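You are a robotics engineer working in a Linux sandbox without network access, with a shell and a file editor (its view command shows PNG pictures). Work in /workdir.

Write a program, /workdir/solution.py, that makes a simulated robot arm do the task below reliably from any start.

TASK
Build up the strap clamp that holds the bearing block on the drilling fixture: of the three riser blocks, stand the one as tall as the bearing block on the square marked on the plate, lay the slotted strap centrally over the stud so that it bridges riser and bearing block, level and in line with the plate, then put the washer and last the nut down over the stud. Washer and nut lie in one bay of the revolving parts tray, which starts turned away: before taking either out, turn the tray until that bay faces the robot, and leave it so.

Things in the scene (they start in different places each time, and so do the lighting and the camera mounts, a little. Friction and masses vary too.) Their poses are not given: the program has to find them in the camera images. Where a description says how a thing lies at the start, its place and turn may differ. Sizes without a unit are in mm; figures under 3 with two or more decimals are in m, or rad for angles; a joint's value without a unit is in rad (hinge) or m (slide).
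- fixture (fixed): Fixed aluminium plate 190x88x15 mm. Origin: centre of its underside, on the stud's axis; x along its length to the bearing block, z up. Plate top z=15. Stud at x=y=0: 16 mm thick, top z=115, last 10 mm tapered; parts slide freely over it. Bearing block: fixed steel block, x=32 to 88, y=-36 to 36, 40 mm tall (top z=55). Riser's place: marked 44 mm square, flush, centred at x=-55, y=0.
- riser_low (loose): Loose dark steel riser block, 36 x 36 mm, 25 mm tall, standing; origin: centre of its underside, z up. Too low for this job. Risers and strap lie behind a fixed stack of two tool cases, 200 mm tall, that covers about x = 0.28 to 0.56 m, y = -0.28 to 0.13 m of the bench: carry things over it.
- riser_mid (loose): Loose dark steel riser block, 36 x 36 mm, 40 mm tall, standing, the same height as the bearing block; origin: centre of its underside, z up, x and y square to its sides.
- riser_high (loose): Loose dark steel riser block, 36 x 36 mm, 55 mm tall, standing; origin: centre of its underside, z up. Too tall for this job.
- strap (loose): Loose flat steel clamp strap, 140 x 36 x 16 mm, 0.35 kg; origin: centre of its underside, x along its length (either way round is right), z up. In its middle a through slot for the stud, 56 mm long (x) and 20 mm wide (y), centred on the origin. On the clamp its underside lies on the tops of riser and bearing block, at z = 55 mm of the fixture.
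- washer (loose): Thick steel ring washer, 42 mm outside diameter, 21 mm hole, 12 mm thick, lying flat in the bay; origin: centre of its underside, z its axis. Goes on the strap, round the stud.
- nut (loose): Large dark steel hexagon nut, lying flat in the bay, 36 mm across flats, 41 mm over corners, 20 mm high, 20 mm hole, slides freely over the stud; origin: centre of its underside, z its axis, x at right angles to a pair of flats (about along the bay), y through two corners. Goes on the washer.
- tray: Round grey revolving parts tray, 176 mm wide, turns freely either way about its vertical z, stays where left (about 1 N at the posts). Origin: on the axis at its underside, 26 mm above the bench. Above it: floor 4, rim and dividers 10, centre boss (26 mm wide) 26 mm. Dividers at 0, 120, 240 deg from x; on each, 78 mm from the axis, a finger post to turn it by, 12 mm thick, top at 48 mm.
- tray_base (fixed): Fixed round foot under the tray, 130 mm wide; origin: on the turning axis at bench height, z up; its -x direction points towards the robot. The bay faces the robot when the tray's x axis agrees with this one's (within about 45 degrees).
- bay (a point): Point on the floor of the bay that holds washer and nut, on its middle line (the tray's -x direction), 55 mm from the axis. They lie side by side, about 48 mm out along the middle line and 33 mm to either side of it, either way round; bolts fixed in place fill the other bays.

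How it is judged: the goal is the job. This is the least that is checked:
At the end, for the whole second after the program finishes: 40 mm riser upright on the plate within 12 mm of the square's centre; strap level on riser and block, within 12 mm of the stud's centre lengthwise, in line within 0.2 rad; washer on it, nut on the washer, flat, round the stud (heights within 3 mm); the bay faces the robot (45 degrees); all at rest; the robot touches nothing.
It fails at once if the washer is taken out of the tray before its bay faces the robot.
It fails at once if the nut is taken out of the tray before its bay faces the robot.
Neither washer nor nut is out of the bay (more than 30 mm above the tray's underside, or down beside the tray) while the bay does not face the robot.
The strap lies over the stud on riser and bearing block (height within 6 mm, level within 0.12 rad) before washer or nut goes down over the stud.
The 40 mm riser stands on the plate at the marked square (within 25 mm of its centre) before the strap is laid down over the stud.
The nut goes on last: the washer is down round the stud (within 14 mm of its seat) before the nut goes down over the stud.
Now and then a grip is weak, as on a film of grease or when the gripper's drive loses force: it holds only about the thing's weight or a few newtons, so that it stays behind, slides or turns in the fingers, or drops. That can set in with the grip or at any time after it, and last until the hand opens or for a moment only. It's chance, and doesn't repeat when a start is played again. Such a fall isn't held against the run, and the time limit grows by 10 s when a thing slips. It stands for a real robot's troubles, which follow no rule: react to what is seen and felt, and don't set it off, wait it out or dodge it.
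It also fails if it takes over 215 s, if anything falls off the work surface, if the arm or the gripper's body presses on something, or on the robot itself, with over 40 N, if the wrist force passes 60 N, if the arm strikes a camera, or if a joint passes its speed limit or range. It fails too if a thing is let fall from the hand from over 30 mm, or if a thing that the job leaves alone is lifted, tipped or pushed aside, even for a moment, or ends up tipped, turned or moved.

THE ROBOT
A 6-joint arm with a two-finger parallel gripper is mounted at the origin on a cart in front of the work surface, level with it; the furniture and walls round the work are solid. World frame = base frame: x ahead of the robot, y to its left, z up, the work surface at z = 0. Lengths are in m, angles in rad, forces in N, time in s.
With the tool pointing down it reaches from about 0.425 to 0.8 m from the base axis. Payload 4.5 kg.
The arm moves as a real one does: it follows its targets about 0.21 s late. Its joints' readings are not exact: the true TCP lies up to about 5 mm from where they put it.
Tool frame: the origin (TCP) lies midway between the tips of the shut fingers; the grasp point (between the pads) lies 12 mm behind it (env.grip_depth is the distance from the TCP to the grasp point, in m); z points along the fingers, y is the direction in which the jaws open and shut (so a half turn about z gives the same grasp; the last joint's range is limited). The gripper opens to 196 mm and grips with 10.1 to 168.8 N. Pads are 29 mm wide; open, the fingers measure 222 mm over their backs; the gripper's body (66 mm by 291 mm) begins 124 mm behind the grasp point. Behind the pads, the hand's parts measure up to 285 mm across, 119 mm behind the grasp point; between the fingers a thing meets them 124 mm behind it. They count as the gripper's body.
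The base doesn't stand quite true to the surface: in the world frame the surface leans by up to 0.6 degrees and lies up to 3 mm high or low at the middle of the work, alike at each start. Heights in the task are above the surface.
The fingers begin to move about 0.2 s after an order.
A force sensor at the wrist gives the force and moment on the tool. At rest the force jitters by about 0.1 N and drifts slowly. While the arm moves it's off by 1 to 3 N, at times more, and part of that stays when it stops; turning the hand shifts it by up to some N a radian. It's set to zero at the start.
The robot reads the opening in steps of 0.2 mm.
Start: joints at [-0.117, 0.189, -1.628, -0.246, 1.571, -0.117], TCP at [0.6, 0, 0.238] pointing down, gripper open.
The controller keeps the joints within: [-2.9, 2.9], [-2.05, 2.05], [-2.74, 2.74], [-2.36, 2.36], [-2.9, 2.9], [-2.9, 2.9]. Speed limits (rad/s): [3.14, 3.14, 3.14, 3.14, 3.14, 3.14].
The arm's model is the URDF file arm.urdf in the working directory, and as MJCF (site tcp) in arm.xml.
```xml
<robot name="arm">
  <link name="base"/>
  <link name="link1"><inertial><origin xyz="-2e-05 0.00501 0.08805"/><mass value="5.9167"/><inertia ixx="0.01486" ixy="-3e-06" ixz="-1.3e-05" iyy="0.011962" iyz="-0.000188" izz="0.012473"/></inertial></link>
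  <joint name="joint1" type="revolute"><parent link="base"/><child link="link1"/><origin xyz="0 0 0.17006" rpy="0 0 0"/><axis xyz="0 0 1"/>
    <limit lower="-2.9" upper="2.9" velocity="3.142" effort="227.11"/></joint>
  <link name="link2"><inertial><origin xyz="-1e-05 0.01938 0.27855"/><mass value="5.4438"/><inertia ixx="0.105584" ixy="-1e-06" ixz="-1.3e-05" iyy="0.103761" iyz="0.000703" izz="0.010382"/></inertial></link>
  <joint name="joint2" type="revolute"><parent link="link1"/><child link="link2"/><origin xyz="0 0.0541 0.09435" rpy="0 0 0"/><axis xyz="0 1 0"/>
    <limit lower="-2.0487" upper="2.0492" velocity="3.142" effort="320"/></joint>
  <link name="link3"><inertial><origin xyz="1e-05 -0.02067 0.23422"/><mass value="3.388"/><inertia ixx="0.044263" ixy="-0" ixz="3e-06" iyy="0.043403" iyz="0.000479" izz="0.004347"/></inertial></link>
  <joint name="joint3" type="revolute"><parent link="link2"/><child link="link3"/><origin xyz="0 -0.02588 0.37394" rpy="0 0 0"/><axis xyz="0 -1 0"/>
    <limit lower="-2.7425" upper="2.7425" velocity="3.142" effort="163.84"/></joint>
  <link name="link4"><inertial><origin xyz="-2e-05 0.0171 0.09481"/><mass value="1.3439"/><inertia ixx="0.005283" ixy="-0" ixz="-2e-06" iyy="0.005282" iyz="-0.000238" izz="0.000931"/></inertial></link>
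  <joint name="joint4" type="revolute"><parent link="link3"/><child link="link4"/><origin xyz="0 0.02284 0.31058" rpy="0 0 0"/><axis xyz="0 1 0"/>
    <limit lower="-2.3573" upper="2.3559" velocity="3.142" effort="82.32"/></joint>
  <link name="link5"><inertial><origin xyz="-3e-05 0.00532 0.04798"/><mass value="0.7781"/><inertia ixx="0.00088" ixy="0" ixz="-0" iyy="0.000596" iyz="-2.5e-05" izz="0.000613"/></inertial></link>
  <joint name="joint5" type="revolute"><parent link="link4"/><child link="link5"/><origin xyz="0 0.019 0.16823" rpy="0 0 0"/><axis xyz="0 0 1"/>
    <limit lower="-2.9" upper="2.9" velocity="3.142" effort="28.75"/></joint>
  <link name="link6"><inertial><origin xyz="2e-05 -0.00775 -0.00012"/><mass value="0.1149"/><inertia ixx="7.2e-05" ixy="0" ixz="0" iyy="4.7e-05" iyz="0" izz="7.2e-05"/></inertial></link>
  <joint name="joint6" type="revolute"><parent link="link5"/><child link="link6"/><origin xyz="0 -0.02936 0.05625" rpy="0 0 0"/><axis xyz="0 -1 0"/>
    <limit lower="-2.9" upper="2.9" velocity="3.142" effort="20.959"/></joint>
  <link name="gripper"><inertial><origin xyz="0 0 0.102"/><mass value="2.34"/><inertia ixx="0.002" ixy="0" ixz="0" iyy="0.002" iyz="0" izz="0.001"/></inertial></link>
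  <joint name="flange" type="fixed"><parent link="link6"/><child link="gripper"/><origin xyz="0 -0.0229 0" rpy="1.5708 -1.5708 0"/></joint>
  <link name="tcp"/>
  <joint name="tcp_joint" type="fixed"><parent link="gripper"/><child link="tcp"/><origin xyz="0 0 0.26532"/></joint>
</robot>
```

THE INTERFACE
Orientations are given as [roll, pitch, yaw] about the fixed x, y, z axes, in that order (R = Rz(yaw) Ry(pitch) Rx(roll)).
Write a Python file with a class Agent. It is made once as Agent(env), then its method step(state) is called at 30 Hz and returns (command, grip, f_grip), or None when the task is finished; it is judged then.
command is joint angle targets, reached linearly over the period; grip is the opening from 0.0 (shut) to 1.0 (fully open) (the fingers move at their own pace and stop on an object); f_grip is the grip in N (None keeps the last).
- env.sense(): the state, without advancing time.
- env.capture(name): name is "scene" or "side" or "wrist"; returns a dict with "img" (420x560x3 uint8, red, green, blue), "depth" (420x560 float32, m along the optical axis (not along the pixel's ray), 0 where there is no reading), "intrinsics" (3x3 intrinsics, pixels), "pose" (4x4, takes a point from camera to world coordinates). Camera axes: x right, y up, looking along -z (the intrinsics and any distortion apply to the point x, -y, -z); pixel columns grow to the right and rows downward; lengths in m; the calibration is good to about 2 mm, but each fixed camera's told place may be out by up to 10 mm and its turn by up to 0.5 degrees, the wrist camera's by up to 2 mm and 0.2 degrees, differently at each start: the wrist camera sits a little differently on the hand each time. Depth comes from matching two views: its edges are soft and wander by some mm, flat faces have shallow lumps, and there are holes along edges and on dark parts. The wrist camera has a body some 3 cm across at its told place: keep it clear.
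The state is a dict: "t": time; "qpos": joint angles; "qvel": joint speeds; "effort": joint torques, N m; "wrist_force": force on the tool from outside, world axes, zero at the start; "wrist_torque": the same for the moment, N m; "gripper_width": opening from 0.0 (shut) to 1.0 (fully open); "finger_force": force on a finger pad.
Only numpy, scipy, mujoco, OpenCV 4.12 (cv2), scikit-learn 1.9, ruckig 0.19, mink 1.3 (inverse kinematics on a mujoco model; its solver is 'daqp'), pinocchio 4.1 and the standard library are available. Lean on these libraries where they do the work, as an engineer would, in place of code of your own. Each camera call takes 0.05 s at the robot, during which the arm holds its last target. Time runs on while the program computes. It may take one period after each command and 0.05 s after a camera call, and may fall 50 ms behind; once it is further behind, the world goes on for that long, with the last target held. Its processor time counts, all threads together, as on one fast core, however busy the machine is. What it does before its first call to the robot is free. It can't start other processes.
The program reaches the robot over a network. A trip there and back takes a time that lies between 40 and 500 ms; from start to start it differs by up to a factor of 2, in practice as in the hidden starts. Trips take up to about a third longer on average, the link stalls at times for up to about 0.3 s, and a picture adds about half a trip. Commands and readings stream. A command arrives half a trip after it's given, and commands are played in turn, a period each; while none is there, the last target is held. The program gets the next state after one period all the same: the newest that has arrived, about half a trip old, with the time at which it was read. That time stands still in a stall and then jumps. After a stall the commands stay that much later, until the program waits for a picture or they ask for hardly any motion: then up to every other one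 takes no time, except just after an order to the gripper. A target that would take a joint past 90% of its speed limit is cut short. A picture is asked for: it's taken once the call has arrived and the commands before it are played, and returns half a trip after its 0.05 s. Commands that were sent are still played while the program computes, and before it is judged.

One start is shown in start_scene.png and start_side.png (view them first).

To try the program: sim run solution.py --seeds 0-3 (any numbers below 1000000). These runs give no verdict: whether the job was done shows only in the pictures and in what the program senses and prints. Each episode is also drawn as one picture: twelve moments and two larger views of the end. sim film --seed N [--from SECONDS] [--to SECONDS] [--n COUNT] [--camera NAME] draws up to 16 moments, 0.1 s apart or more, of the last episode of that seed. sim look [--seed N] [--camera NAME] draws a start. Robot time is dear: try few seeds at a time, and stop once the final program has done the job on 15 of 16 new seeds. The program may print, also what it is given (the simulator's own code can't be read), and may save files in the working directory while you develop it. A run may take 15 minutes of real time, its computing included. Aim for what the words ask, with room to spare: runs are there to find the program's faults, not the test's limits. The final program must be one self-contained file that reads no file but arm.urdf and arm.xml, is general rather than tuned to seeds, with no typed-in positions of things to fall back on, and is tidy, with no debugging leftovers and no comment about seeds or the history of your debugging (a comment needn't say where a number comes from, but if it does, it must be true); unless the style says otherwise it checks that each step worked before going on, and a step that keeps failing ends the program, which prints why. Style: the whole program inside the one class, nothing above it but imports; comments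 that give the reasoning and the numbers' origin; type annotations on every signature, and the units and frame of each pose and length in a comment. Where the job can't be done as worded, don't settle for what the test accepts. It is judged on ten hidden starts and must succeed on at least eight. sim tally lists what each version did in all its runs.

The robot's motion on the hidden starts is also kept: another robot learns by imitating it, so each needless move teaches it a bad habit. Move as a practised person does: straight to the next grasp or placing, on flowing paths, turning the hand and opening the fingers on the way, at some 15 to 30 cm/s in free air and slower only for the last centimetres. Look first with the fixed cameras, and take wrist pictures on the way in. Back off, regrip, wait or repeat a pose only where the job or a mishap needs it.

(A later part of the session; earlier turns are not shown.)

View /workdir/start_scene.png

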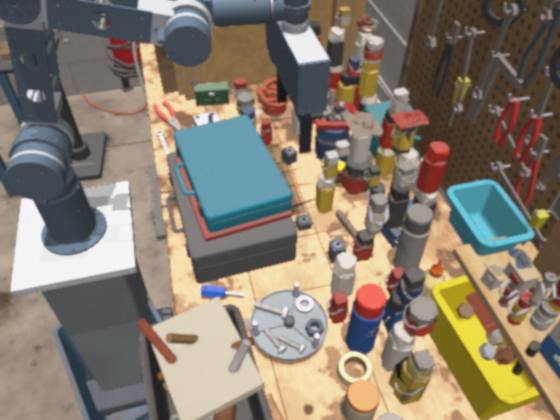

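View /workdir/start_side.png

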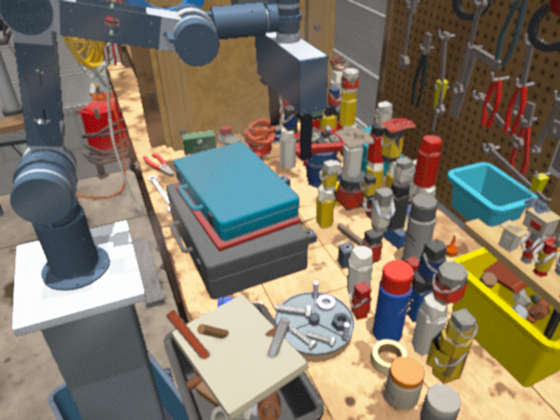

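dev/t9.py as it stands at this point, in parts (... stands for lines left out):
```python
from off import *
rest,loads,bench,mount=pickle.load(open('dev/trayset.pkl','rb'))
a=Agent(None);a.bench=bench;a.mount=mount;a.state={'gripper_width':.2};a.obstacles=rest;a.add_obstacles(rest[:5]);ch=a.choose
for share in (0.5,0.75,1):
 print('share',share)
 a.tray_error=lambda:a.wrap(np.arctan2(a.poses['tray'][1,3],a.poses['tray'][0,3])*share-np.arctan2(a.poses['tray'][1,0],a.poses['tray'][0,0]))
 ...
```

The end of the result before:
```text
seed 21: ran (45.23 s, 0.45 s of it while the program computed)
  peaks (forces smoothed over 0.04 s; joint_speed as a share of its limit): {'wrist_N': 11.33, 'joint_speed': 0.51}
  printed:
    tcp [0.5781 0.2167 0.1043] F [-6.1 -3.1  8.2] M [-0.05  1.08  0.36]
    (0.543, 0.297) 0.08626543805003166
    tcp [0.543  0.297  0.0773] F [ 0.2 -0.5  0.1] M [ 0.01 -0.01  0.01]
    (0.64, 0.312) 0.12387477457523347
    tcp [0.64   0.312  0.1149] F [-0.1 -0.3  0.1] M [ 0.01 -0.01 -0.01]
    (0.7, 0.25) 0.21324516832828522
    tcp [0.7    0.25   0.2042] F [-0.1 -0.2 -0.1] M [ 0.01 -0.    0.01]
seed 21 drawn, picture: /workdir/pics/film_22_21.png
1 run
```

```bash
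cd /workdir; cat > dev/probe.py <<'E'
class Agent(Base):
    def run(s):
        s.survey();up=np.array([0,0,1.])
        for n,a,b,z in (('yellow',(.615,-.1),(.675,-.1),.085),('toolbox',(.66,.13),(.74,.13),.085),('grey',(.645,.25),(.70,.25),.085),('reel-y',(.637,.255),(.637,.33),.085),('reel-y low',(.637,.255),(.637,.33),.04),('reel-x',(.555,.355),(.60,.355),.095),('blue',(.543,.235),(.543,.29),.075),('white',(.63,-.29),(.63,-.35),.08),('can',(.565,-.49),(.62,-.49),.08)):
            A=s.frame(s.DOWN,(*a,z))
            yield from s.travel(A,0.0,into=up,guard=8)
            yield from s.wait(lambda:False,.4)
            f0=s.state['wrist_force'].copy();hit=None
            d=np.array([*b,z])-A[:3,3];N=int(np.linalg.norm(d)/.0005)
            for k in range(N+12):
                s.tool[:3,3]=A[:3,3]+d*min(k/N,1);s.joints=s.inverse(s.tool);yield s.command()
                f=s.state['wrist_force']-f0
                if np.linalg.norm(f)>3.5: hit=s.forward(s.state['qpos'])[:3,3].round(4),f.round(1);break
            print(n,hit)
            if hit: yield from s.follow(np.array([s.to_row(s.tool),s.to_row(A)]),guard=99); yield from s.wait(lambda:False,.4)
E
python dev/mk.py dev/probe.py; sim run dev/_run.py --seeds 21
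```

```text
seed 21: stopped at 38.64 s: the force at the wrist passed 60 N (38.64 s, 0.25 s of it while the program computed)
  peaks (forces smoothed over 0.04 s; joint_speed as a share of its limit): {'wrist_N': 60.25, 'joint_speed': 0.25}
  printed:
    yellow None
    toolbox None
    grey None
    reel-y (array([0.637 , 0.2905, 0.085 ]), array([-0.7, -3.9,  1. ]))
    reel-y low (array([0.637 , 0.2892, 0.0399]), array([-2.5, -5.5,  1.8]))
    reel-x (array([0.5658, 0.3551, 0.0948]), array([-9.8, -3.3,  7.8]))
seed 21 drawn, picture: /workdir/pics/film_23_21.png
1 run
```

```bash
cd /workdir/dev; cp ../solution.py v1_solution.py; python - <<'E'
from ed import Ed
e=Ed()
e.rep('''        tight: bool = False  # the hand may brush clutter''','''        grip: float          # N
        tight: bool = False  # the hand may brush clutter''')
e.rep('TRIES = 5','TRIES = 6\n    STEEPEST = 0.55                      # the most that the hand may lean at the fixture')
e.rep('''        self.tray_turned = False
''','''        self.case_top = np.zeros((4, 2))     # corners of the cases' top: x, y, world
        self.last_view: Optional[Agent.View] = None
        self.free_force = np.zeros(3)        # wrist force at the last picture, in free air, world
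        self.blocked: list[np.ndarray] = []  # tool poses that the hand could not get to, world
        self.tray_turned = False
''')
e.fn('install','''
    def install(self, name: str) -> Steps:
        """Fetch a part and seat it; after a mishap, go on from wherever it is seen to be."""
        for _ in range(self.TRIES):
            try:
                if self.held is None:
                    yield from self.fetch(name)
                if self.held is not None:
                    yield from self.deliver(name)
                self.report(f"{name} is in place")
                return
            except self.Mishap as mishap:
                self.report(f"{name}: {mishap}")
        raise self.GiveUp(f"the {name} was not in place after {self.TRIES} tries")

    def deliver(self, name: str) -> Steps:
        """Take the held part to its seat, by way of the cases' top if a mishap calls for it."""
        if name == "strap" and name in self.fallen and not (yield from self.riser_stands()):
            self.report("the falling strap has moved the riser")
            yield from self.park()
            yield from self.install("riser")
            yield from self.fetch(name)
        # A riser that has toppled may need three quarter turns and a change of grip before them.
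        for _ in range(5):
            if self.held is None:
                return
            if self.can_seat():
                yield from self.seat(name)
                return
            self.report(f"{name} is not the right way up in the hand: setting it down to regrip")
            yield from self.park()
            yield from self.fetch(name)
        raise self.GiveUp(f"the {name} cannot be got the right way up")

    def riser_stands(self) -> Steps:
        """Look past the held strap at the marked square. Returns whether the riser is on it."""
        yield from self.travel(self.viewpoint(self.poses["riser"][:2, 3]))
        found = self.find("riser", self.look(), self.poses["riser"])
        if found is not None:
            self.poses["riser"] = found
        if found is None or not self.is_seated("riser"):
            self.fallen.add("riser")
            return False
        return True
''')
e.fn('take','''
    def take(self, name: str, grasp: Grasp) -> Steps:
        """Go down to the part, shut the fingers, and check that they hold its width."""
        if grasp.tight:
            self.report(f"no grasp of the {name} keeps well clear of the clutter: going in slowly")
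        yield from self.travel(grasp.tool, grasp.opening, into=-grasp.tool[:3, 2],
                               slow=0.06 if grasp.tight else 0.012, guard=10.0)
        if self.off_by(grasp.tool) > 0.004:
            self.blocked.append(grasp.tool)
            raise self.Mishap("the hand met something on the way down")
        yield from self.lighten()
        yield from self.shut(grasp.grip)
        if abs(self.width() - grasp.width) > 0.006:
            yield from self.release(grasp.opening)
            self.fallen.add(name)
            raise self.Mishap("the fingers did not close on it squarely")
        self.held, self.held_width = name, self.width()
        self.in_hand = self.squared(np.linalg.inv(self.tool) @ self.poses[name])
        self.forget(name, self.poses[name])
''')
e.fn('seat','''
    def seat(self, name: str) -> Steps:
        """Carry the held part to the fixture, lower it onto its seat, let go and check it."""
        if "fixture" not in self.poses:
            yield from self.search("fixture")
        else:
            yield from self.travel(self.over_seat(name))
            self.check_hand(self.look())
        if not self.can_seat():
            raise self.Mishap("it has turned in the fingers")
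        goal, up = self.seating_pose(name), self.poses["fixture"][:3, 2]
        # The whole stretch on the stud is taken slowly.
        slow = 0.015 if name == "riser" else self.stud_depth(name) + 0.008
        yield from self.travel(goal, into=up, slow=slow, guard=10.0)
        if self.off_by(goal) > 0.003:
            yield from self.travel(self.over_seat(name), out=up)
            raise self.Mishap("it caught on the way down")
        yield from self.put_down()
        self.measure_fixture(view := self.look())
        found = self.find(name, view, self.poses[name])
        if found is not None:
            self.poses[name] = found
        if found is None or not self.is_seated(name):
            self.fallen.add(name)
            raise self.Mishap("it did not come to rest in its place")

    def park(self) -> Steps:
        """Set the held part down on the cases' top, the one free flat place, as nearly upright
        as the grip allows. Within reach there is the strip along its far edge."""
        far = self.case_top[np.argsort(self.case_top[:, 0])[2:]].mean(axis=0) - (0.07, 0.0)
        if any(np.linalg.norm(pose[:2, 3] - far) < 0.09
               for name, pose in self.poses.items() if name != self.held):
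            far[1] -= 0.11    # another part is parked there
        yield from self.travel(self.viewpoint(far))
        self.check_hand(view := self.look())
        ground = self.nearby(view.points[view.depth > 0], far, 0.06)[:, 2]
        level = np.median(ground[np.abs(ground - 0.2) < 0.012])
        upper = self.best_upper(self.held, self.in_hand)
        stand = self.swing(upper, np.eye(3)[2]) if upper[2] > -0.5 else self.DOWN
        place = [*far, level + np.abs(upper) @ self.SIZE[self.held] / 2 + 0.0015]
        options = []
        for turn in np.radians(np.arange(0, 360, 15)):
            part = self.frame(self.yaw(turn) @ stand, place)
            tool = part @ np.linalg.inv(self.in_hand)
            tool[2, 3] += self.protrusion(self.held, self.in_hand, upper, self.held_width)
            # With its axis across the bench, the next quarter turn has the hand lean sideways,
            # where the arm is freest; the strap fits only along the edge.
            along = 0 if self.held == "strap" else 2
            if self.wrist_allows(row := self.to_row(tool)):
                options.append((self.turn_cost(row) + 0.5 * abs(part[0, along]), tool))
        points = self.nearby(self.obstacles[self.obstacles[:, 2] > level + 0.012], far, 0.3)
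        goal, free = self.choose(options, lambda tool: self.room(tool, self.held_width + 0.012, points))
        if free <= 0:
            raise self.GiveUp("there is no room to set the part down")
        yield from self.travel(goal, into=np.eye(3)[2], guard=10.0)
        yield from self.put_down()

    def put_down(self) -> Steps:
        """Let go of the part where it is and draw the hand back to where it can see it."""
        yield from self.settle()
        self.poses[self.held], self.held = self.tool @ self.in_hand, None
        yield from self.release(self.held_width + 0.012)
        yield from self.travel(self.above(self.tool, 0.11, self.opening))

    def uprightness(self, name: str, upper: np.ndarray) -> float:
        """1 if this direction (part frame) belongs uppermost. Only the riser has a wrong end."""
        return float(upper[2] if name == "riser" else abs(upper[2]))

    def best_upper(self, name: str, in_hand: np.ndarray) -> np.ndarray:
        """Of the ways in which a part held at in_hand (tool frame) can be set down with the hand
        leaning 50 degrees at most, the most upright: the part's axis that would point up."""
        axes = [sign * axis for axis in np.eye(3) for sign in (1, -1)]
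        return max(axes, key=lambda axis: -in_hand[2, :3] @ axis
                   + (-in_hand[2, :3] @ axis > np.cos(0.88)) * (2 + self.uprightness(name, axis)))

    def can_seat(self) -> bool:
        """Whether the held part can be set upright without the hand leaning too far."""
        if self.held != "riser" and self.in_hand[2, 2] > 0:    # either face may be the upper one
            self.in_hand = self.in_hand @ self.frame(self.DOWN)
        return bool(-self.in_hand[2, 2] > np.cos(self.STEEPEST))

    def protrusion(self, name: str, in_hand: np.ndarray, upper: np.ndarray, width: float) -> float:
        """How early (m) a part held at in_hand (tool frame), set down with its axis `upper` up,
        must be let go for the fingertips to stay 1.5 mm above the ground."""
        tips = np.array(list(itertools.product((-0.0145, 0.0145), (-width / 2, width / 2), (0.0,))))
        lowest = (self.apply(np.linalg.inv(in_hand), tips) @ upper).min()
        return max(0.0015 - lowest - np.abs(upper) @ self.SIZE[name] / 2, 0.0)
''')
a=e.s.index('    def put_down(self, name');b=e.s.index('    def lose(');e.s=e.s[:a]+e.s[b:]
e.fn('lose','''
    def lost_grip(self) -> bool:
        """Whether the fingers have just closed past the held part. It is then noted as lying
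        below the place where that was felt."""
        if self.held is None or self.width() > self.held_width - 0.007:
            return False
        pose = self.forward(self.state["qpos"]) @ self.in_hand
        ground = self.height_map()[self.cells(pose[:3, 3])]
        pose[2, 3] = min(pose[2, 3], ground + self.SIZE[self.held][2] / 2)
        self.fallen.add(self.held)
        self.poses[self.held], self.held = pose, None
        self.opening = self.held_width + 0.012
        return True
''')
e.rep('''        tool = self.tool_in(view)
        found = self.find(self.held''','''        if self.lost_grip():
            raise self.Mishap("it slipped from the fingers")
        tool = self.tool_in(view)
        found = self.find(self.held''')
e.rep('''            self.in_hand[0, 3] = (self.in_hand[0, 3] + seen[0, 3]) / 2
            self.in_hand[2, 3] = seen[2, 3]
''','''            self.in_hand[:3, 3] = (self.in_hand[:3, 3] + seen[:3, 3]) / 2
''')
e.rep('self.in_hand[:3, 3]) < 0.0015)','self.in_hand[:3, 3]) < 0.002)')
e.rep('''                    and local[2, 2] > np.cos(0.08))''','''                    and self.uprightness(name, local[2, :3]) > np.cos(0.08))''')
# follow
e.rep('''        rest_force = self.state["wrist_force"].copy()
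''','''        guard = max(guard, self.felt() + 8.0)    # it may be drawing back from a contact
''')
e.rep('''            if self.held and self.width() < self.held_width - 0.006:
                self.lose()
                lost = True
            bumped |= np.linalg.norm(self.state["wrist_force"] - rest_force) > guard
''','''            lost |= self.lost_grip()
            bumped |= self.felt() > guard
''')
e.rep('''            self.opening = self.held_width + 0.012
            raise self.Mishap("it slipped from the fingers")
        self.rest_force = rest_force
        return not bumped
''','''            raise self.Mishap("it slipped from the fingers")
        return not bumped

    def felt(self) -> float:
        """The force on the hand beyond what it felt in free air, N."""
        return float(np.linalg.norm(self.state["wrist_force"] - self.free_force))
''')
e.rep('self.rest_force[2] < 4.0','self.free_force[2] < 5.0')
e.rep('''        yield from self.follow(path, slow=0.0 if into is None else slow, guard=guard,
                               opening=None if self.held else gap, open_from=free_from)
''','''        yield from self.follow(path, slow=0.0 if into is None else slow, guard=guard,
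                               opening=None if self.held else gap, open_from=free_from)
        if into is None and self.off_by(goal) > 0.01:
            raise self.Mishap("the hand met something on its way")
''')
e.rep('''        view = self.wrist_view(picture)
        self.update_map(view)
        return view''','''        self.free_force = self.state["wrist_force"].copy()
        self.last_view = self.wrist_view(picture)
        self.update_map(self.last_view)
        return self.last_view''')
# tray
e.rep('''        yield from self.shut(self.POST_GRIP)
''','''        yield from self.shut(self.POST_GRIP)
        if abs(self.width() - 0.012) > 0.004:
            yield from self.release(opening)
            raise self.Mishap("the fingers missed the tray's post")
''')
e.rep('speed=0.15, guard=35.0','speed=0.14, guard=35.0')
e.fn('tray_error','''
    def tray_error(self) -> float:
        """The turn (rad) that would make the bay, the tray's -x, face the robot.

        Seen from the tray, the robot's base and the robot's side of the bench (-x) lie some
        40 degrees apart. Aimed between them, nearer the base, the bay faces both, and the hand's
        body, which lies along the bay to grip the nut, clears the cases.
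        """
        tray = self.poses["tray"]
        return self.wrap(0.6 * np.arctan2(tray[1, 3], tray[0, 3]) - np.arctan2(tray[1, 0], tray[0, 0]))
''')
a=e.s.index('        def room(option: tuple)');b=e.s.index('        return arc(*best, 120)')
e.s=e.s[:a]+'''        groups = self.sort_obstacles(points)

        def room(option: tuple) -> float:
            return min(self.merit(self.to_pose(row), opening, groups, 0.012) for row in arc(*option, 9))

        best, least = self.choose(options, room)
        if least <= self.UNSAFE:
            raise self.Mishap("there is no room to turn the tray")
'''+e.s[b:]
e.rep('''            return min(self.merit(self.to_pose(row), opening, groups, 0.012) for row in arc(*option, 9))
''','''            least = 1.0
            for row in arc(*option, 10)[[0, 9, 5, 2, 7, 1, 3, 4, 6, 8]]:    # the likely failures first
                least = min(least, self.merit(self.to_pose(row), opening, groups, 0.012))
                if least < -0.2:
                    return self.UNSAFE
            return least
''')
e.rep('(0.0, 0.6, 1.2)):','(0.0, 0.9)):')
a=e.s.index('        local = self.apply(np.linalg.inv(tray), self.window(view, tray');b=e.s.index('        tray = self.refine("tray", view, tray @')
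e.s=e.s[:a]+'''        points, steep = self.window(view, tray[:3, 3], 0.12)
        x, y, z = self.apply(np.linalg.inv(tray), points[~steep]).T
        tops = (np.abs(np.hypot(x, y) - self.POST_RADIUS) < 0.014) & (np.abs(z - self.POST_TOP) < 0.006)
        if tops.sum() < 10:
            raise self.Mishap("no finger post of the tray is in view")
        # The posts' flat tops, folded into one third of a turn, pile up at one bearing.
        folded = np.exp(3j * np.arctan2(y[tops], x[tops]))
        peak = folded[np.argmax((np.abs(np.subtract.outer(folded, folded)) < 0.35).sum(axis=1))]
        turn = np.angle(folded[np.abs(folded - peak) < 0.6].mean()) / 3
'''+e.s[b:]
# grasps
e.fn('grasp_options','''
    def grasp_options(self, name: str, floor: float) -> Iterator[tuple[float, Grasp]]:
        """Grasps of a part, each with its cost, that keep the fingertips above the level
        `floor` (m along the bench's normal).

        Besides the plain grasp from above, the hand may lean about the jaws' line, which flat
        pads allow, or stand off the part's middle: both move its long body away from the cases
        and bottles that hem in the parts. A lean of 45 degrees, and as much the other way when
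        setting it down, gives a toppled part a quarter turn.
        """
        part, size, up = self.poses[name], self.SIZE[name], self.normal(self.bench)
        centre, axis = part[:3, 3], np.argmax(np.abs(part[2, :3]))
        upper = np.eye(3)[axis] * np.sign(part[2, axis])
        face, toppled = part[:3, :3] @ upper, self.uprightness(name, upper) < 1
        on_stud = self.on_stud(part)    # then it must come off straight upwards
        large = name in ("riser", "strap")
        leans = [0] if on_stud else [0, 5, -5, 10, -10, 15, -15, -22] if large else [0, 10, -10, 20, -20, 28, -28]
        rises = {"riser": (0.010, 0.020), "strap": (0.0, 0.003, 0.006)}.get(name, (0.0, 0.004))
        for (line, width), lean in itertools.product(self.jaw_lines(name), np.radians(leans + [45, -45] * toppled)):
            jaw = part[:3, :3] @ line
            if abs(jaw @ face) > 0.5:
                continue
            jaw *= np.copysign(1, np.cross(jaw, face)[:2] @ centre[:2])    # a negative lean is outwards
            across = np.cross(jaw, face)
            ahead = -face * np.cos(lean) - across * np.sin(lean)
            rows = [self.to_row(self.frame(np.column_stack([np.cross(y, ahead), y, ahead]), centre))
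                    for y in (jaw, -jaw)]
            if not (rows := [row for row in rows if self.wrist_allows(row)]):
                continue
            row = min(rows, key=self.turn_cost)
            rotation, base = self.to_rotation(row), self.turn_cost(row) + 0.9 * abs(lean)
            if toppled:
                after = self.best_upper(name, self.frame(rotation.T @ part[:3, :3]))
                base += -0.7 if self.uprightness(name, after) > self.uprightness(name, upper) else 0.4
            slope = up @ rotation
            # Each fit: the gap beside the nearer pad, and how far closing then slides the part.
            fits, asides = [(0.006, 0.0), (0.0035, 0.0)], [0.0]
            if name == "strap" and width < size[0]:
                asides += [0.018, -0.018, 0.036, -0.036]
            elif large and not on_stud:
                asides += [0.008, -0.008]
                fits += [(0.0035, 0.012), (0.0035, -0.012)]
            for rise, aside, (gap, slide) in itertools.product(rises, asides, fits):
                opening, anchor = width + 2 * (gap + abs(slide)), centre + aside * across
                # The lowest fingertip corner, not the TCP, has to clear the floor.
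                dip = abs(slope[0]) * 0.0145 + abs(slope[1]) * (opening / 2 + self.FINGER) - slope[1] * slide
                depth = min((floor + rise + dip - anchor @ up) / slope[2],
                            -0.007 if abs(lean) > self.STEEPEST else size[axis] / 2 - 0.003)
                if depth + size[axis] / 2 > 0.003:
                    cost = (base + 12 * (rise - rises[0]) + 30 * (0.006 - gap) + 20 * abs(slide)
                            + 1.8 * np.sqrt(abs(aside)))
                    # Held off its middle, the part's weight twists it: that takes a firmer grip.
                    yield cost, self.Grasp(self.frame(rotation, anchor + rotation @ (0, slide, depth)),
                                           width, opening, self.GRIP + 350 * abs(aside))
''')
e.fn('plan_grasp','''
    def plan_grasp(self, name: str) -> Grasp:
        """The plainest grasp that leaves the hand room, both here and at the fixture.

        Clutter may crowd a part so that no grasp clears it; the least bad one is then marked
        as tight. The cases, fixture, tray and other parts are always kept clear of.
        """
        part, up = self.poses[name], self.normal(self.bench)
        ground = part[:3, 3] @ up - np.abs(up @ part[:3, :3]) @ self.SIZE[name] / 2
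        floor = ground + 0.003
        if self.in_tray(name):
            # The fingers are wider than the gaps in the bay, so they stay above rim and dividers.
            ground = min(ground, self.poses["tray"][:3, 3] @ up + 0.0055) + self.TRAY_RIM
            floor = max(floor, ground + 0.0015)
        points = self.nearby(self.obstacles, part[:3, 3], 0.22)
        # Low things matter only near the fingers.
        near = np.hypot(*(points[:, :2] - part[:2, 3]).T) < self.SIZE[name][0] / 2 + 0.08
        points = points[(self.distance(name, self.apply(np.linalg.inv(part), points)) > 0.005)
                        & (points @ up > ground + np.where(near, 0.003, 0.07))]
        groups = self.sort_obstacles(points)
        seat_costs: dict[tuple, float] = {}

        def room(grasp: Agent.Grasp) -> float:
            merit = self.merit(grasp.tool, grasp.opening, groups)
            merit -= sum(np.abs(grasp.tool - tool).max() < 0.2 for tool in self.blocked)
            if merit > self.UNSAFE and name == "strap" and "fixture" in self.poses:
                # A strap gripped too deeply would bring the hand's body down on the cases later.
                in_hand = np.linalg.inv(grasp.tool) @ part
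                in_hand[1, 3] = 0.0
                key = tuple(np.round([in_hand[2, 3], 0.05 * in_hand[2, 1], grasp.width], 3))
                if key not in seat_costs and abs(in_hand[2, 2]) > np.cos(self.STEEPEST):
                    seat_costs[key] = 40 * self.plan_seat(name, in_hand, grasp.width)[1]
                merit -= seat_costs.get(key, 0.0)
            return merit

        grasp, _ = self.choose(list(self.grasp_options(name, floor)), room)
        if grasp is None or (merit := self.merit(grasp.tool, grasp.opening, groups)) <= self.UNSAFE:
            raise self.Mishap("there is no room for the hand")
        grasp.tight = self.room(grasp.tool, grasp.opening, points) <= 0
        return grasp
''')
e.rep('(merit := self.merit(grasp.tool, grasp.opening, groups))','self.merit(grasp.tool, grasp.opening, groups)')
e.fn('is_clutter','')
e.rep('''    def room(self, tool''','''    def sort_obstacles(self, points: np.ndarray) -> list[np.ndarray]:
        """Split points (world) into three groups: the things of the task text and all that is
        low; bulky clutter; slim clutter such as bottles (under 65 mm across)."""
        tall = cv2.morphologyEx((self.height_map() > 0.07).astype(np.uint8), cv2.MORPH_CLOSE,
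                                np.ones((3, 3), np.uint8))
        _, labels, boxes, _ = cv2.connectedComponentsWithStats(tall)
        kinds = np.where(boxes[:, 2:4].min(axis=1) * self.CELL > 0.065, 2, 1).astype(np.uint8)
        kind = cv2.dilate(kinds[labels] * tall, np.ones((5, 5), np.uint8))[self.cells(points)]
        named = np.all((points[:, :2] > self.CASES[0] - 0.01) & (points[:, :2] < self.CASES[1] + 0.015), axis=1)
        if "fixture" in self.poses:
            named |= np.all(np.abs(self.apply(np.linalg.inv(self.poses["fixture"]), points)[:, :2])
                            < (0.1, 0.05), axis=1)
        named |= self.distance("tray", self.apply(np.linalg.inv(self.poses["tray"]), points)) < 0.006
        kind[named] = 0
        return [points[kind == 0], points[kind == 2], points[kind == 1]]

    def merit(self, tool: np.ndarray, opening: float, groups: list[np.ndarray],
              at_fingers: float = 0.004) -> float:
        """1 for a tool pose (world) that is well clear of all groups of sort_obstacles(), less
        as it nears them, UNSAFE if it meets the first group.

        Bulky clutter gets 12 mm more: the cable reel by the strap stopped a finger about that
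        far outside its seen outline. Where something must give, it is the gap to a slim bottle.
        """
        named, bulky, slim = groups
        free = min(self.room(tool, opening, named, 0.015, at_fingers), self.arm_room(tool))
        if free <= 0:
            return self.UNSAFE
        merit = free - 1.2 * (free < 0.25)
        for points, berth, penalty in ((bulky, 0.012, 1.0), (slim, 0.0, 0.7)):
            free = self.room(tool, opening, points, berth=berth)
            merit -= 0.25 * (1 - free) if free > 0 else penalty - 0.15 * free
        return merit

    def room(self, tool''')
e.fn('room','''
    def room(self, tool: np.ndarray, opening: float, points: np.ndarray, at_body: float = 0.015,
             at_fingers: float = 0.004, berth: float = 0.0) -> float:
        """Clearance from points (world) of the hand at a pose (world), and on its way there along
        the fingers: a share, at most 1, of what is wanted at its body and at its fingers (m).
        The hand counts as `berth` (m) wider all round."""
        x, y, z = (tool[:3, :3].T @ points.T) - (tool[:3, 3] @ tool[:3, :3])[:, None]
        x, y, half = np.abs(x) - berth, np.abs(y), self.FINGER / 2
        # Task text: pads 29 mm wide; carriages (285 mm across when open) from 119 and the
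        # 66 x 291 mm body from 124 mm behind the grasp point, which is 11.5 mm behind the TCP.
        beside = np.abs(y - opening / 2 - half) - half - berth
        least = 1.0
        if (near := (x < 0.0145 + at_fingers) & (beside < at_fingers) & (z < at_fingers)).any():
            least = self.corner(x[near] - 0.0145, beside[near], z[near]).min() / at_fingers
        if (near := (x < 0.033 + at_body) & (y < 0.1455 + berth + at_body) & (z < at_body - 0.13)).any():
            x, y, z = x[near] - 0.033, y[near] - berth, z[near]
            least = min(least, self.corner(x, y - opening / 2 - 0.0445, z + 0.1305).min() / at_body,
                        self.corner(x, y - 0.1455, z + 0.1355).min() / at_body)
        return float(min(least, 1.0))
''')
e.fn('upper_parts','''
    def arm_room(self, tool: np.ndarray) -> float:
        """Clearance, as a share of 15 mm, of balls round the camera, the wrist link and joint 4's
        housing at a tool pose (world). A hand that leans to the robot lowers the last two.

        By the URDF the wrist link runs 224 mm, square to the tool, 318 mm behind the TCP; the
        radii and the housing's overhang are as the fixed cameras show them.
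        """
        wrist = tool[:3, 3] - 0.318 * tool[:3, 2]
        across = np.array([wrist[1], -wrist[0], 0.0]) / np.hypot(wrist[0], wrist[1])
        back = np.array([across[1], -across[0], 0.0])
        back[2] = -(back @ tool[:3, 2]) / tool[2, 2]
        back /= np.linalg.norm(back)
        balls = [self.apply(tool, self.mount[:3, 3]), wrist + 0.12 * back, wrist + 0.224 * back,
                 wrist + 0.224 * back + 0.08 * across]
        gaps = self.skyline.query(balls, distance_upper_bound=0.07)[0] - (0.02, 0.04, 0.055, 0.055)
        return float(gaps.min() / 0.015)
''')
e.rep('''    STEEPEST =''','''    UNSAFE = -100.0                      # the merit of a pose that must not be taken
    STEEPEST =''')
e.fn('wrist_allows','''
    def wrist_allows(self, row: np.ndarray) -> bool:
        """Whether, at a tool pose (row), the wrist is no closer to the base than the arm can
        work, and the last joint, about azimuth less yaw, stays 0.3 rad inside its range."""
        wrist = row[:3] - 0.318 * self.to_rotation(row)[:, 2]
        return bool(np.hypot(wrist[0], wrist[1]) > 0.4 and abs(
            row[5] - np.arctan2(wrist[1], wrist[0])) < self.joint_range[5, 1] - 0.3)

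    def turn_cost(self, row: np.ndarray) -> float:
        """The cost of turning the hand to a pose (row), and of a wrist wound far from its middle."""
        return float(0.07 * abs(row[5] - self.to_row(self.tool)[5])
                     + 0.05 * abs(row[5] - np.arctan2(row[1], row[0])))
''')
e.rep('''        now = self.to_row(self.tool)[5]
        options = []
        for turn in np.radians(np.arange(0, 360, step)):
            tool = seat @ self.frame(self.yaw(turn)) @ np.linalg.inv(in_hand)
            row = self.to_row(tool)
            for early in (0.0005, 0.002, 0.004, 0.006, 0.009, 0.012) * self.wrist_allows(row):
                raised = self.frame(tool[:3, :3], tool[:3, 3] + early * seat[:3, 2])
                options.append((0.07 * abs(row[5] - now) + 40 * early, (raised, early)))
''','''        if in_hand[2, 2] > 0:    # a part that may go either way up
            in_hand = in_hand @ self.frame(self.DOWN)
        least = max(self.protrusion(name, in_hand, np.eye(3)[2], width), 0.0005)
        options = []
        for turn in np.radians(np.arange(0, 360, step)):
            tool = seat @ self.frame(self.yaw(turn)) @ np.linalg.inv(in_hand)
            if self.wrist_allows(row := self.to_row(tool)):
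                cost = self.turn_cost(row)
                options += [(cost + 40 * early, (self.frame(tool[:3, :3], tool[:3, 3] + early * seat[:3, 2]), early))
                            for early in least + np.array([0.0, 0.0015, 0.0035, 0.006, 0.009, 0.012])]
''')
e.rep('''lambda option: self.room(option[0], width + 0.012, points, wanted))''','''lambda option: min(
            self.room(option[0], width + 0.012, points, wanted), self.arm_room(option[0])))''')
e.rep('''        if self.held != "riser" and self.in_hand[2, 2] > 0:    # either face may be the upper one
            self.in_hand = self.in_hand @ self.frame(self.DOWN)
        return bool(-self.in_hand[2, 2] > np.cos(self.STEEPEST))''','''        return self.uprightness(self.held, -self.in_hand[2, :3]) > np.cos(self.STEEPEST)''')
e.rep('''lambda tool: self.room(tool, self.held_width + 0.012, points))''','''lambda tool: min(
            self.room(tool, self.held_width + 0.012, points), self.arm_room(tool)))''')
# viewpoint
e.fn('viewpoint','''
    def viewpoint(self, place: np.ndarray, lead: float = 0.0) -> np.ndarray:
        """Tool pose (world) from which the wrist camera sees round a place (x, y; world).

        The hand is turned already so that its body could be lowered there. The fingers hide
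        what lies behind the TCP, so it stops 30 mm short; `lead` is the cost of arriving with
        the camera trailing, which hides the ground ahead.
        """
        heading = np.arctan2(*(place - self.tool[:2, 3])[::-1])
        ground = 0.2 * np.all((place > self.CASES[0]) & (place < self.CASES[1]))
        points = self.nearby(self.obstacles[self.obstacles[:, 2] > ground + 0.15], place, 0.2)
        rows = [np.array([*place, ground + 0.03, 0, 0, yaw])
                for yaw in np.arctan2(place[1], place[0]) + np.radians(np.arange(-120, 121, 15))]
        options = [(self.turn_cost(row) + lead * (1 - np.cos(row[5] - heading)) / 2, self.to_pose(row))
                   for row in rows]
        tool, _ = self.choose(options, lambda tool: max(self.room(tool, 0.0, points, 0.04), 0))
        tool[:3, 3] -= 0.03 * tool[:3, 0]
        tool[:2, 3] *= np.clip(radius := np.hypot(*tool[:2, 3]), 0.44, 0.76) / radius
        return self.above(tool, 0.07 if ground else 0.17, self.opening)
''')
e.fn('search','''
    def search(self, name: str, near: Optional[np.ndarray] = None) -> Steps:
        """Look for a thing from above the most promising patches of bench not yet seen, first
        round the pose `near` (world), if given."""
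        for _ in range(6):
            place = self.unseen_place(name, near)
            yield from self.travel(self.viewpoint(place, lead=0.3))
            view = self.look()
            self.seen[tuple(slice(i - 12, i + 13) for i in self.cells(place))] = True
            if self.held:
                self.check_hand(view)
            if (found := self.find(name, view)) is not None:
                self.poses[name] = found
                return
        raise self.GiveUp(f"the {name} is nowhere to be seen")
''')
e.fn('unseen_place','''
    def unseen_place(self, name: str, near: Optional[np.ndarray]) -> np.ndarray:
        """Where (x, y; world) to look next for a thing that was last at the pose `near` (world),
        or that has not been seen yet."""
        x, y = self.grid
        heights = self.height_map()
        walls = self.wall_distance(heights)
        unseen = cv2.dilate(self.seen.astype(np.uint8), np.ones((3, 3), np.uint8)) == 0
        workable = (np.abs(np.hypot(x, y) - 0.58) < 0.16) & (np.abs(y) < x) & (walls > 0.12)
        promise = (workable & unseen).astype(np.float32)
        if name == "fixture":    # it would show, were it not hidden from the fixed cameras too
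            promise *= cv2.dilate(self.seen_from_afar.astype(np.uint8), np.ones((3, 3), np.uint8)) == 0
        elif near is None:       # it starts behind the cases; best where something is as high as it
            behind = (x > self.CASES[1, 0]) & (np.abs(y - self.CASES[:, 1].mean()) < 0.33)
            promise *= np.where(behind, 0.1 + (np.abs(heights - self.SIZE[name][2]) < 0.008), 0.001)
            near = self.tool
        promise = cv2.GaussianBlur(promise, (0, 0), 12 if name == "fixture" else 8)
        # Things hang on the walls above what the cameras show, so the hand keeps well away.
        promise *= workable & (walls > 0.2)
        if near is not None:
            promise *= np.exp(-np.hypot(x - near[0, 3], y - near[1, 3]) / 0.2)
        best = np.unravel_index(np.argmax(promise), self.MAP_SHAPE)
        return np.array([x[best], y[best]])
''')
e.s=e.s.replace('''        x, y = np.indices(self.MAP_SHAPE) * self.CELL + self.MAP_CORNER[:, None, None]
''','''        x, y = self.grid
''')
e.rep('''        self.seen = np.zeros(self.MAP_SHAPE, bool)
''','''        self.grid = np.indices(self.MAP_SHAPE) * self.CELL + self.MAP_CORNER[:, None, None]  # x, y
        self.seen = np.zeros(self.MAP_SHAPE, bool)             # by the wrist camera
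        self.seen_from_afar = np.zeros(self.MAP_SHAPE, bool)   # by the fixed cameras
''')
e.rep('self.seen[self.cells(far)] = True','self.seen_from_afar[self.cells(far)] = True')
e.rep('''        corners = cv2.boxPoints((middle, np.add(sides, 0.024), turn)) + self.MAP_CORNER
        edge = np.linspace(corners, np.roll(corners, 1, axis=0), 100)''','''        self.case_top = cv2.boxPoints((middle, np.add(sides, 0.024), turn)) + self.MAP_CORNER
        edge = np.linspace(self.case_top, np.roll(self.case_top, 1, axis=0), 100)''')
e.rep('''        view = self.wrist_view(picture)
        self.bench = view.bench''','''        self.last_view = view = self.wrist_view(picture)
        self.bench = view.bench''')
e.rep('''        expected = self.poses.get(name)
        for _ in range(3):
''','''        expected = self.poses.get(name)
        if expected is None and (found := self.find(name, self.last_view)) is not None:
            self.poses[name] = found
        for _ in range(3):
''')
# find
e.rep('''            return self.find_fixture(view)
''','''            return self.find_fixture(view)
        if name in ("washer", "nut") and not gripped and self.rings_stud(name, view):
            return self.poses["fixture"] @ self.frame(np.eye(3), self.SEAT[name])
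''')
e.rep('''            # Only a part that has fallen may lie on its side.
''','''            # Only a part that has fallen or turned in the fingers may show its side.
''')
e.rep('(2, *side) if name in self.fallen else (2,))','(2, *side) if gripped or name in self.fallen else (2,))')
e.rep('''        if not gripped and self.angle(upper, up) < 0.06:
''','''        if not gripped and self.angle(upper, up) < (0.07 if name in self.fallen else 0.2):
''')
e.rep('''top - up * self.SIZE[name][axis] / 2)
        return pose
''','''top - up * self.SIZE[name][axis] / 2)
        if name == "riser" and name in self.fallen and axis == 2 and not gripped:
            if self.shows_mark(view, pose) != (pose[2, 2] > 0):
                pose = pose @ self.frame(self.DOWN)
        return pose

    def shows_mark(self, view: View, riser: np.ndarray) -> bool:
        """Whether the upper face of a riser at this pose (world) is its top: in the pictures
        that has a dark hole 10 mm wide with a bright rim."""
        offsets = np.indices((19, 19)).reshape(2, -1).T * 0.001 - 0.009
        face = np.column_stack([offsets, np.full(len(offsets), 0.02 * np.sign(riser[2, 2]))])
        shades = self.read(view.image[..., 1], self.project(view, self.apply(riser, face))[0])
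        radius = np.hypot(*offsets.T)
        return bool(np.percentile(shades[radius > 0.004], 85) > 1.8 * np.median(shades[radius < 0.003]))

    def rings_stud(self, name: str, view: View) -> bool:
        """Whether a washer's or nut's top face shows round the stud, flat and at its height.
        The stud hides too much of it there for a fit, but also leaves it little play."""
        if "fixture" not in self.poses:
            return False
        fixture, top = self.poses["fixture"], self.SEAT[name][2] + self.SIZE[name][2] / 2
        x, y, z = self.apply(np.linalg.inv(fixture), self.window(view, self.apply(
            fixture, np.array([0, 0, top])), 0.025)[0]).T
        ring = np.abs(np.hypot(x, y) - 0.0145) < 0.0015
        level = ring & (np.abs(z - top) < 0.002)
        # Seen from one side, it must show in most of twelve sectors.
        sectors = np.bincount((np.arctan2(y[level], x[level]) * 6 / np.pi % 12).astype(int))
        return bool(np.sum(sectors >= 4) >= 7 and level.sum() > 0.6 * ring.sum())
''')
e.rep('''            for x, y in itertools.product(*[(0,) if m < 0.006''','''            if upper == 0 and size[0] == size[1] and (extent[0] > extent[1]) != (sides[0] > sides[1]):
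                continue    # a riser on its side: only the patch's shape tells which way it lies
            for x, y in itertools.product(*[(0,) if m < 0.006''')
e.save()
E
sed -i 's/^def hand.*/&/' t2.py; python t2.py; cat > t11.py <<'E'
from off import *
for tag in ('1817','1818','1819','1824'):
    caps=load(tag)[0];print(tag)
    for i,a,v,c in replay(tag):
        if i==3: print('nbv',mk({**{c['name']:c for c in caps[:3]},'st':caps[0]['st']})[0].unseen_place('riser',None))
        T=a.tool[:3,3];o=[]
        if 'fixture' in a.poses and T[1]>.2 and not a.held: o+=[(n,a.rings_stud(n,v)) for n in ('washer','nut')]
        if not a.held and T[1]<-.3 and T[0]<.56 and 'strap' in a.poses and a.is_seated('strap') and 'washer' not in a.poses:
            for n in ('washer','nut'):a.poses[n]=a.find(n,v)
            a.measure_tray(v,['washer','nut']);t=time.time();arc,turn=a.plan_turn(.022);o+=[ps(a.poses['tray']),np.degrees(turn),np.degrees(arc[[0,-1],5]),time.time()-t]
        if not a.held and T[0]>.55 and 'fixture' in a.poses and T[1]>.05 and 'strap' in a.poses:
            a.poses['strap']=a.find('strap',v,a.poses['strap']);t=time.time();g=a.plan_grasp('strap');o+=[ps(a.poses['strap']),ps(g.tool),g.opening,g.tight,time.time()-t]
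            if tag=='1818':cv2.imwrite('dev/b.png',plan(a,(.6,.22),[(g.tool,g.opening)],S=.2,k=2,hi=.22))
        if 'riser' in a.poses and not a.held and i<8 and (f:=a.find('riser',v,a.poses['riser'])) is not None:o+=['mark',a.shows_mark(v,f)]
        if o:print(' ',i,o)
E
python t11.py; python t8.py; sed -i 's/for share in (0.5,0.75,1)/for share in (0.6,)/' t9.py; python t9.py
```

View /workdir/dev/b.png

```text
riser (632.1 -160.0 20.3 yaw 171.8 tilt 0.5) (632.9 -160.1 15.8 yaw -8.2 tilt 9.7) False 0.048 0.15
strap (619.0 107.5 10.2 yaw 74.0 tilt 0.5) (615.7 96.0 5.1 yaw -16.0 tilt 0.5) False 0.171 0.11
riser (670.4 91.3 20.1 yaw 79.1 tilt 0.3) (660.8 93.1 26.9 yaw -10.9 tilt 14.8) False 0.048 0.14
strap (600.1 138.4 8.5 yaw 77.8 tilt 0.3) (599.8 138.5 4.7 yaw -12.2 tilt 5.3) False 0.15200000000000002 0.03
riser (690.2 98.5 19.9 yaw 177.2 tilt 0.4) (680.4 98.9 26.7 yaw -2.8 tilt 14.7) False 0.048 0.19
strap (616.4 126.0 8.4 yaw 81.7 tilt 0.4) (616.4 126.0 3.4 yaw -8.3 tilt 0.4) False 0.15200000000000002 0.03
riser (635.6 -136.5 18.8 yaw 155.8 tilt 0.5) (635.5 -136.4 11.8 yaw -24.2 tilt 0.5) True 0.048 0.19
strap (603.2 135.5 9.0 yaw 86.1 tilt 0.5) (611.2 135.0 3.9 yaw -3.9 tilt 0.5) False 0.15200000000000002 0.04
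riser (606.7 -132.5 18.7 yaw 71.8 tilt 0.4) (614.7 -135.2 22.9 yaw -18.2 tilt 5.3) True 0.048 0.20
strap (679.7 180.6 7.9 yaw 102.7 tilt 0.4) (679.6 180.6 2.9 yaw -77.3 tilt 0.4) True 0.048 0.20
riser (614.5 -49.9 19.3 yaw 74.0 tilt 0.5) (614.9 -50.0 23.5 yaw -16.0 tilt 5.4) False 0.048 0.19
strap (562.5 221.7 9.2 yaw 107.7 tilt 0.5) (558.8 233.2 8.5 yaw 17.7 tilt 5.2) False 0.171 0.12
riser (642.5 14.8 21.2 yaw 87.6 tilt 0.4) (643.3 14.8 16.7 yaw -2.5 tilt 9.8) False 0.048 0.04
strap (613.2 202.6 10.4 yaw 90.0 tilt 0.4) (613.0 202.6 12.7 yaw -0.1 tilt 4.8) False 0.14700000000000002 0.05
riser (633.8 -288.5 18.8 yaw 176.7 tilt 0.3) (641.8 -289.0 11.8 yaw -3.3 tilt 0.3) False 0.043 0.05
strap (641.2 157.2 7.5 yaw 93.1 tilt 0.3) (641.5 157.2 3.7 yaw 3.1 tilt 4.8) False 0.15200000000000002 0.03
riser (662.9 72.3 21.1 yaw 6.1 tilt 0.5) (662.4 84.4 16.7 yaw 6.0 tilt 9.8) False 0.067 0.11
strap (641.6 217.5 10.1 yaw 112.7 tilt 0.5) (633.1 213.9 14.9 yaw 22.6 tilt 14.9) False 0.15200000000000002 0.23
riser (607.9 -131.5 20.0 yaw 16.6 tilt 0.2) (607.4 -131.6 14.3 yaw 16.6 tilt 5.0) False 0.048 0.05
strap (674.8 124.3 8.6 yaw 91.5 tilt 0.2) (666.7 124.1 9.2 yaw 1.5 tilt 9.9) False 0.15200000000000002 0.12
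1817
nbv [ 0.61 -0.35]
  3 ['mark', True]
  5 [('washer', False), ('nut', False), 'mark', True]
  6 ['(645.2 197.2 8.8 yaw 95.7 tilt 0.4)', '(645.5 197.2 5.0 yaw 5.7 tilt 4.7)', np.float64(0.14700000000000002), False, 0.2626926898956299]
  8 [('washer', False), ('nut', False)]
  9 ['(482.8 -440.2 25.3 yaw -165.4 tilt 0.6)', np.float64(139.93863729392515), array([2.6448, 2.6448]), 0.2160353660583496]
  12 [('washer', True), ('nut', False)]
  15 [('washer', False), ('nut', True)]
1818
nbv [ 0.6  -0.34]
  3 ['mark', True]
  5 [('washer', False), ('nut', False), 'mark', True]
  6 [('washer', False), ('nut', False), '(610.8 228.0 7.9 yaw 92.5 tilt 0.2)', '(610.8 228.0 2.9 yaw 92.5 tilt 0.2)', np.float64(0.048), True, 0.7120542526245117]
1819
nbv [ 0.61  -0.355]
  3 ['mark', True]
  6 [('washer', False), ('nut', False), 'mark', True]
  7 ['(604.3 191.1 7.4 yaw 89.7 tilt 0.2)', '(604.3 191.1 8.4 yaw -0.3 tilt 0.2)', np.float64(0.15200000000000002), False, 0.10096311569213867]
  9 [('washer', False), ('nut', False)]
  10 ['(516.9 -391.9 23.1 yaw 146.9 tilt 0.1)', np.float64(-169.16942305404703), array([-97.1652, -97.1652]), 0.30396509170532227]
  16 [('washer', True), ('nut', False)]
  19 [('washer', False), ('nut', True)]
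1824
nbv [ 0.61  -0.355]
  5 ['mark', False]
  7 [('washer', False), ('nut', False), 'mark', True]
  8 [('washer', False), ('nut', False), '(632.8 207.5 8.7 yaw 65.9 tilt 0.3)', '(633.0 207.4 10.9 yaw 155.9 tilt 5.3)', np.float64(0.15200000000000002), True, 0.6191587448120117]
  10 [('washer', False), ('nut', False)]
  11 ['(496.9 -406.2 25.0 yaw 157.8 tilt 0.4)', np.float64(178.5923231593706), array([-99.2651, -99.2651]), 0.21007800102233887]
  16 [('washer', True), ('nut', False)]
  17 [('washer', True), ('nut', False)]
  20 [('washer', False), ('nut', True)]
share 0.6
0.467 -0.36 -112:r1.0  -142:r1.0  -172:r1.0  157:r1.0  127:r1.0  |  w r0.4 y-50 l0  n r1.0 y-119 l19  w r1.0 y-78 l0  n r1.0 y-57 l0  w r1.0 y-85 l0  n r0.8 y-66 l0  w r0.5 y-53 l0  n r1.0 y-119 l19
0.467 -0.385 -113:r1.0  -143:r1.0  -173:r1.0  156:r0.9  126:r1.0  |  w r1.0 y-141 l0  n r1.0 y-120 l9  w r1.0 y-80 l0  n r1.0 y-118 l10  w r1.0 y-87 l0  n r0.8 y-127 l0  w r0.9 y-144 l0  n r1.0 y-121 l9
0.467 -0.41 -114:r1.0  -144:r0.9  -174:r0.9  155:r0.8  125:r1.0  |  w r-0.2 y-142 l0  n r1.0 y-121 l0  w r1.0 y-81 l0  n r0.8 y-119 l20  w r1.0 y-88 l0  n r0.8 y-129 l20  w r-0.2 y-145 l0  n r1.0 y-122 l0
0.485 -0.36 -111:r1.0  -141:r1.0  -171:r1.0  158:r1.0  128:r1.0  |  w r1.0 y-64 l0  n r1.0 y-118 l19  w r1.0 y-78 l0  n r1.0 y-56 l0  w r1.0 y-85 l0  n r1.0 y-66 l0  w r1.0 y-68 l0  n r1.0 y-119 l19
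0.485 -0.385 -113:r0.9  -143:r0.8  186:r0.8  156:r0.8  126:r0.8  |  w r0.9 y-66 l0  n r1.0 y-119 l9  w r1.0 y-79 l0  n r1.0 y-57 l0  w r1.0 y-86 l0  n r1.0 y-67 l0  w r1.0 y-69 l0  n r1.0 y-120 l9
0.485 -0.41 -114:r0.8  -144:r0.1  -174:r0.3  155:r0.8  125:r0.8  |  w r1.0 y-142 l0  n r1.0 y-121 l0  w r1.0 y-80 l0  n r0.8 y-58 l0  w r1.0 y-87 l0  n r0.8 y-68 l0  w r0.9 y-145 l0  n r1.0 y-121 l0
0.502 -0.36 -111:r1.0  -141:r1.0  -171:r1.0  158:r1.0  128:r1.0  |  w r1.0 y-64 l0  n r1.0 y-118 l19  w r1.0 y-77 l0  n r1.0 y-55 l0  w r1.0 y-84 l0  n r1.0 y-65 l0  w r1.0 y-67 l0  n r1.0 y-118 l19
0.502 -0.385 -112:r1.0  -142:r0.9  187:r1.0  157:r1.0  127:r1.0  |  w r1.0 y-65 l0  n r1.0 y-119 l9  w r1.0 y-78 l0  n r1.0 y-57 l0  w r1.0 y-85 l0  n r1.0 y-66 l0  w r1.0 y-68 l0  n r1.0 y-119 l9
0.502 -0.41 -113:r1.0  -143:r0.9  186:r1.0  156:r1.0  126:r1.0  |  w r1.0 y-66 l0  n r1.0 y-120 l0  w r1.0 y-79 l0  n r1.0 y-58 l10  w r1.0 y-86 l0  n r1.0 y-67 l0  w r1.0 y-69 l0  n r1.0 y-120 l0
```

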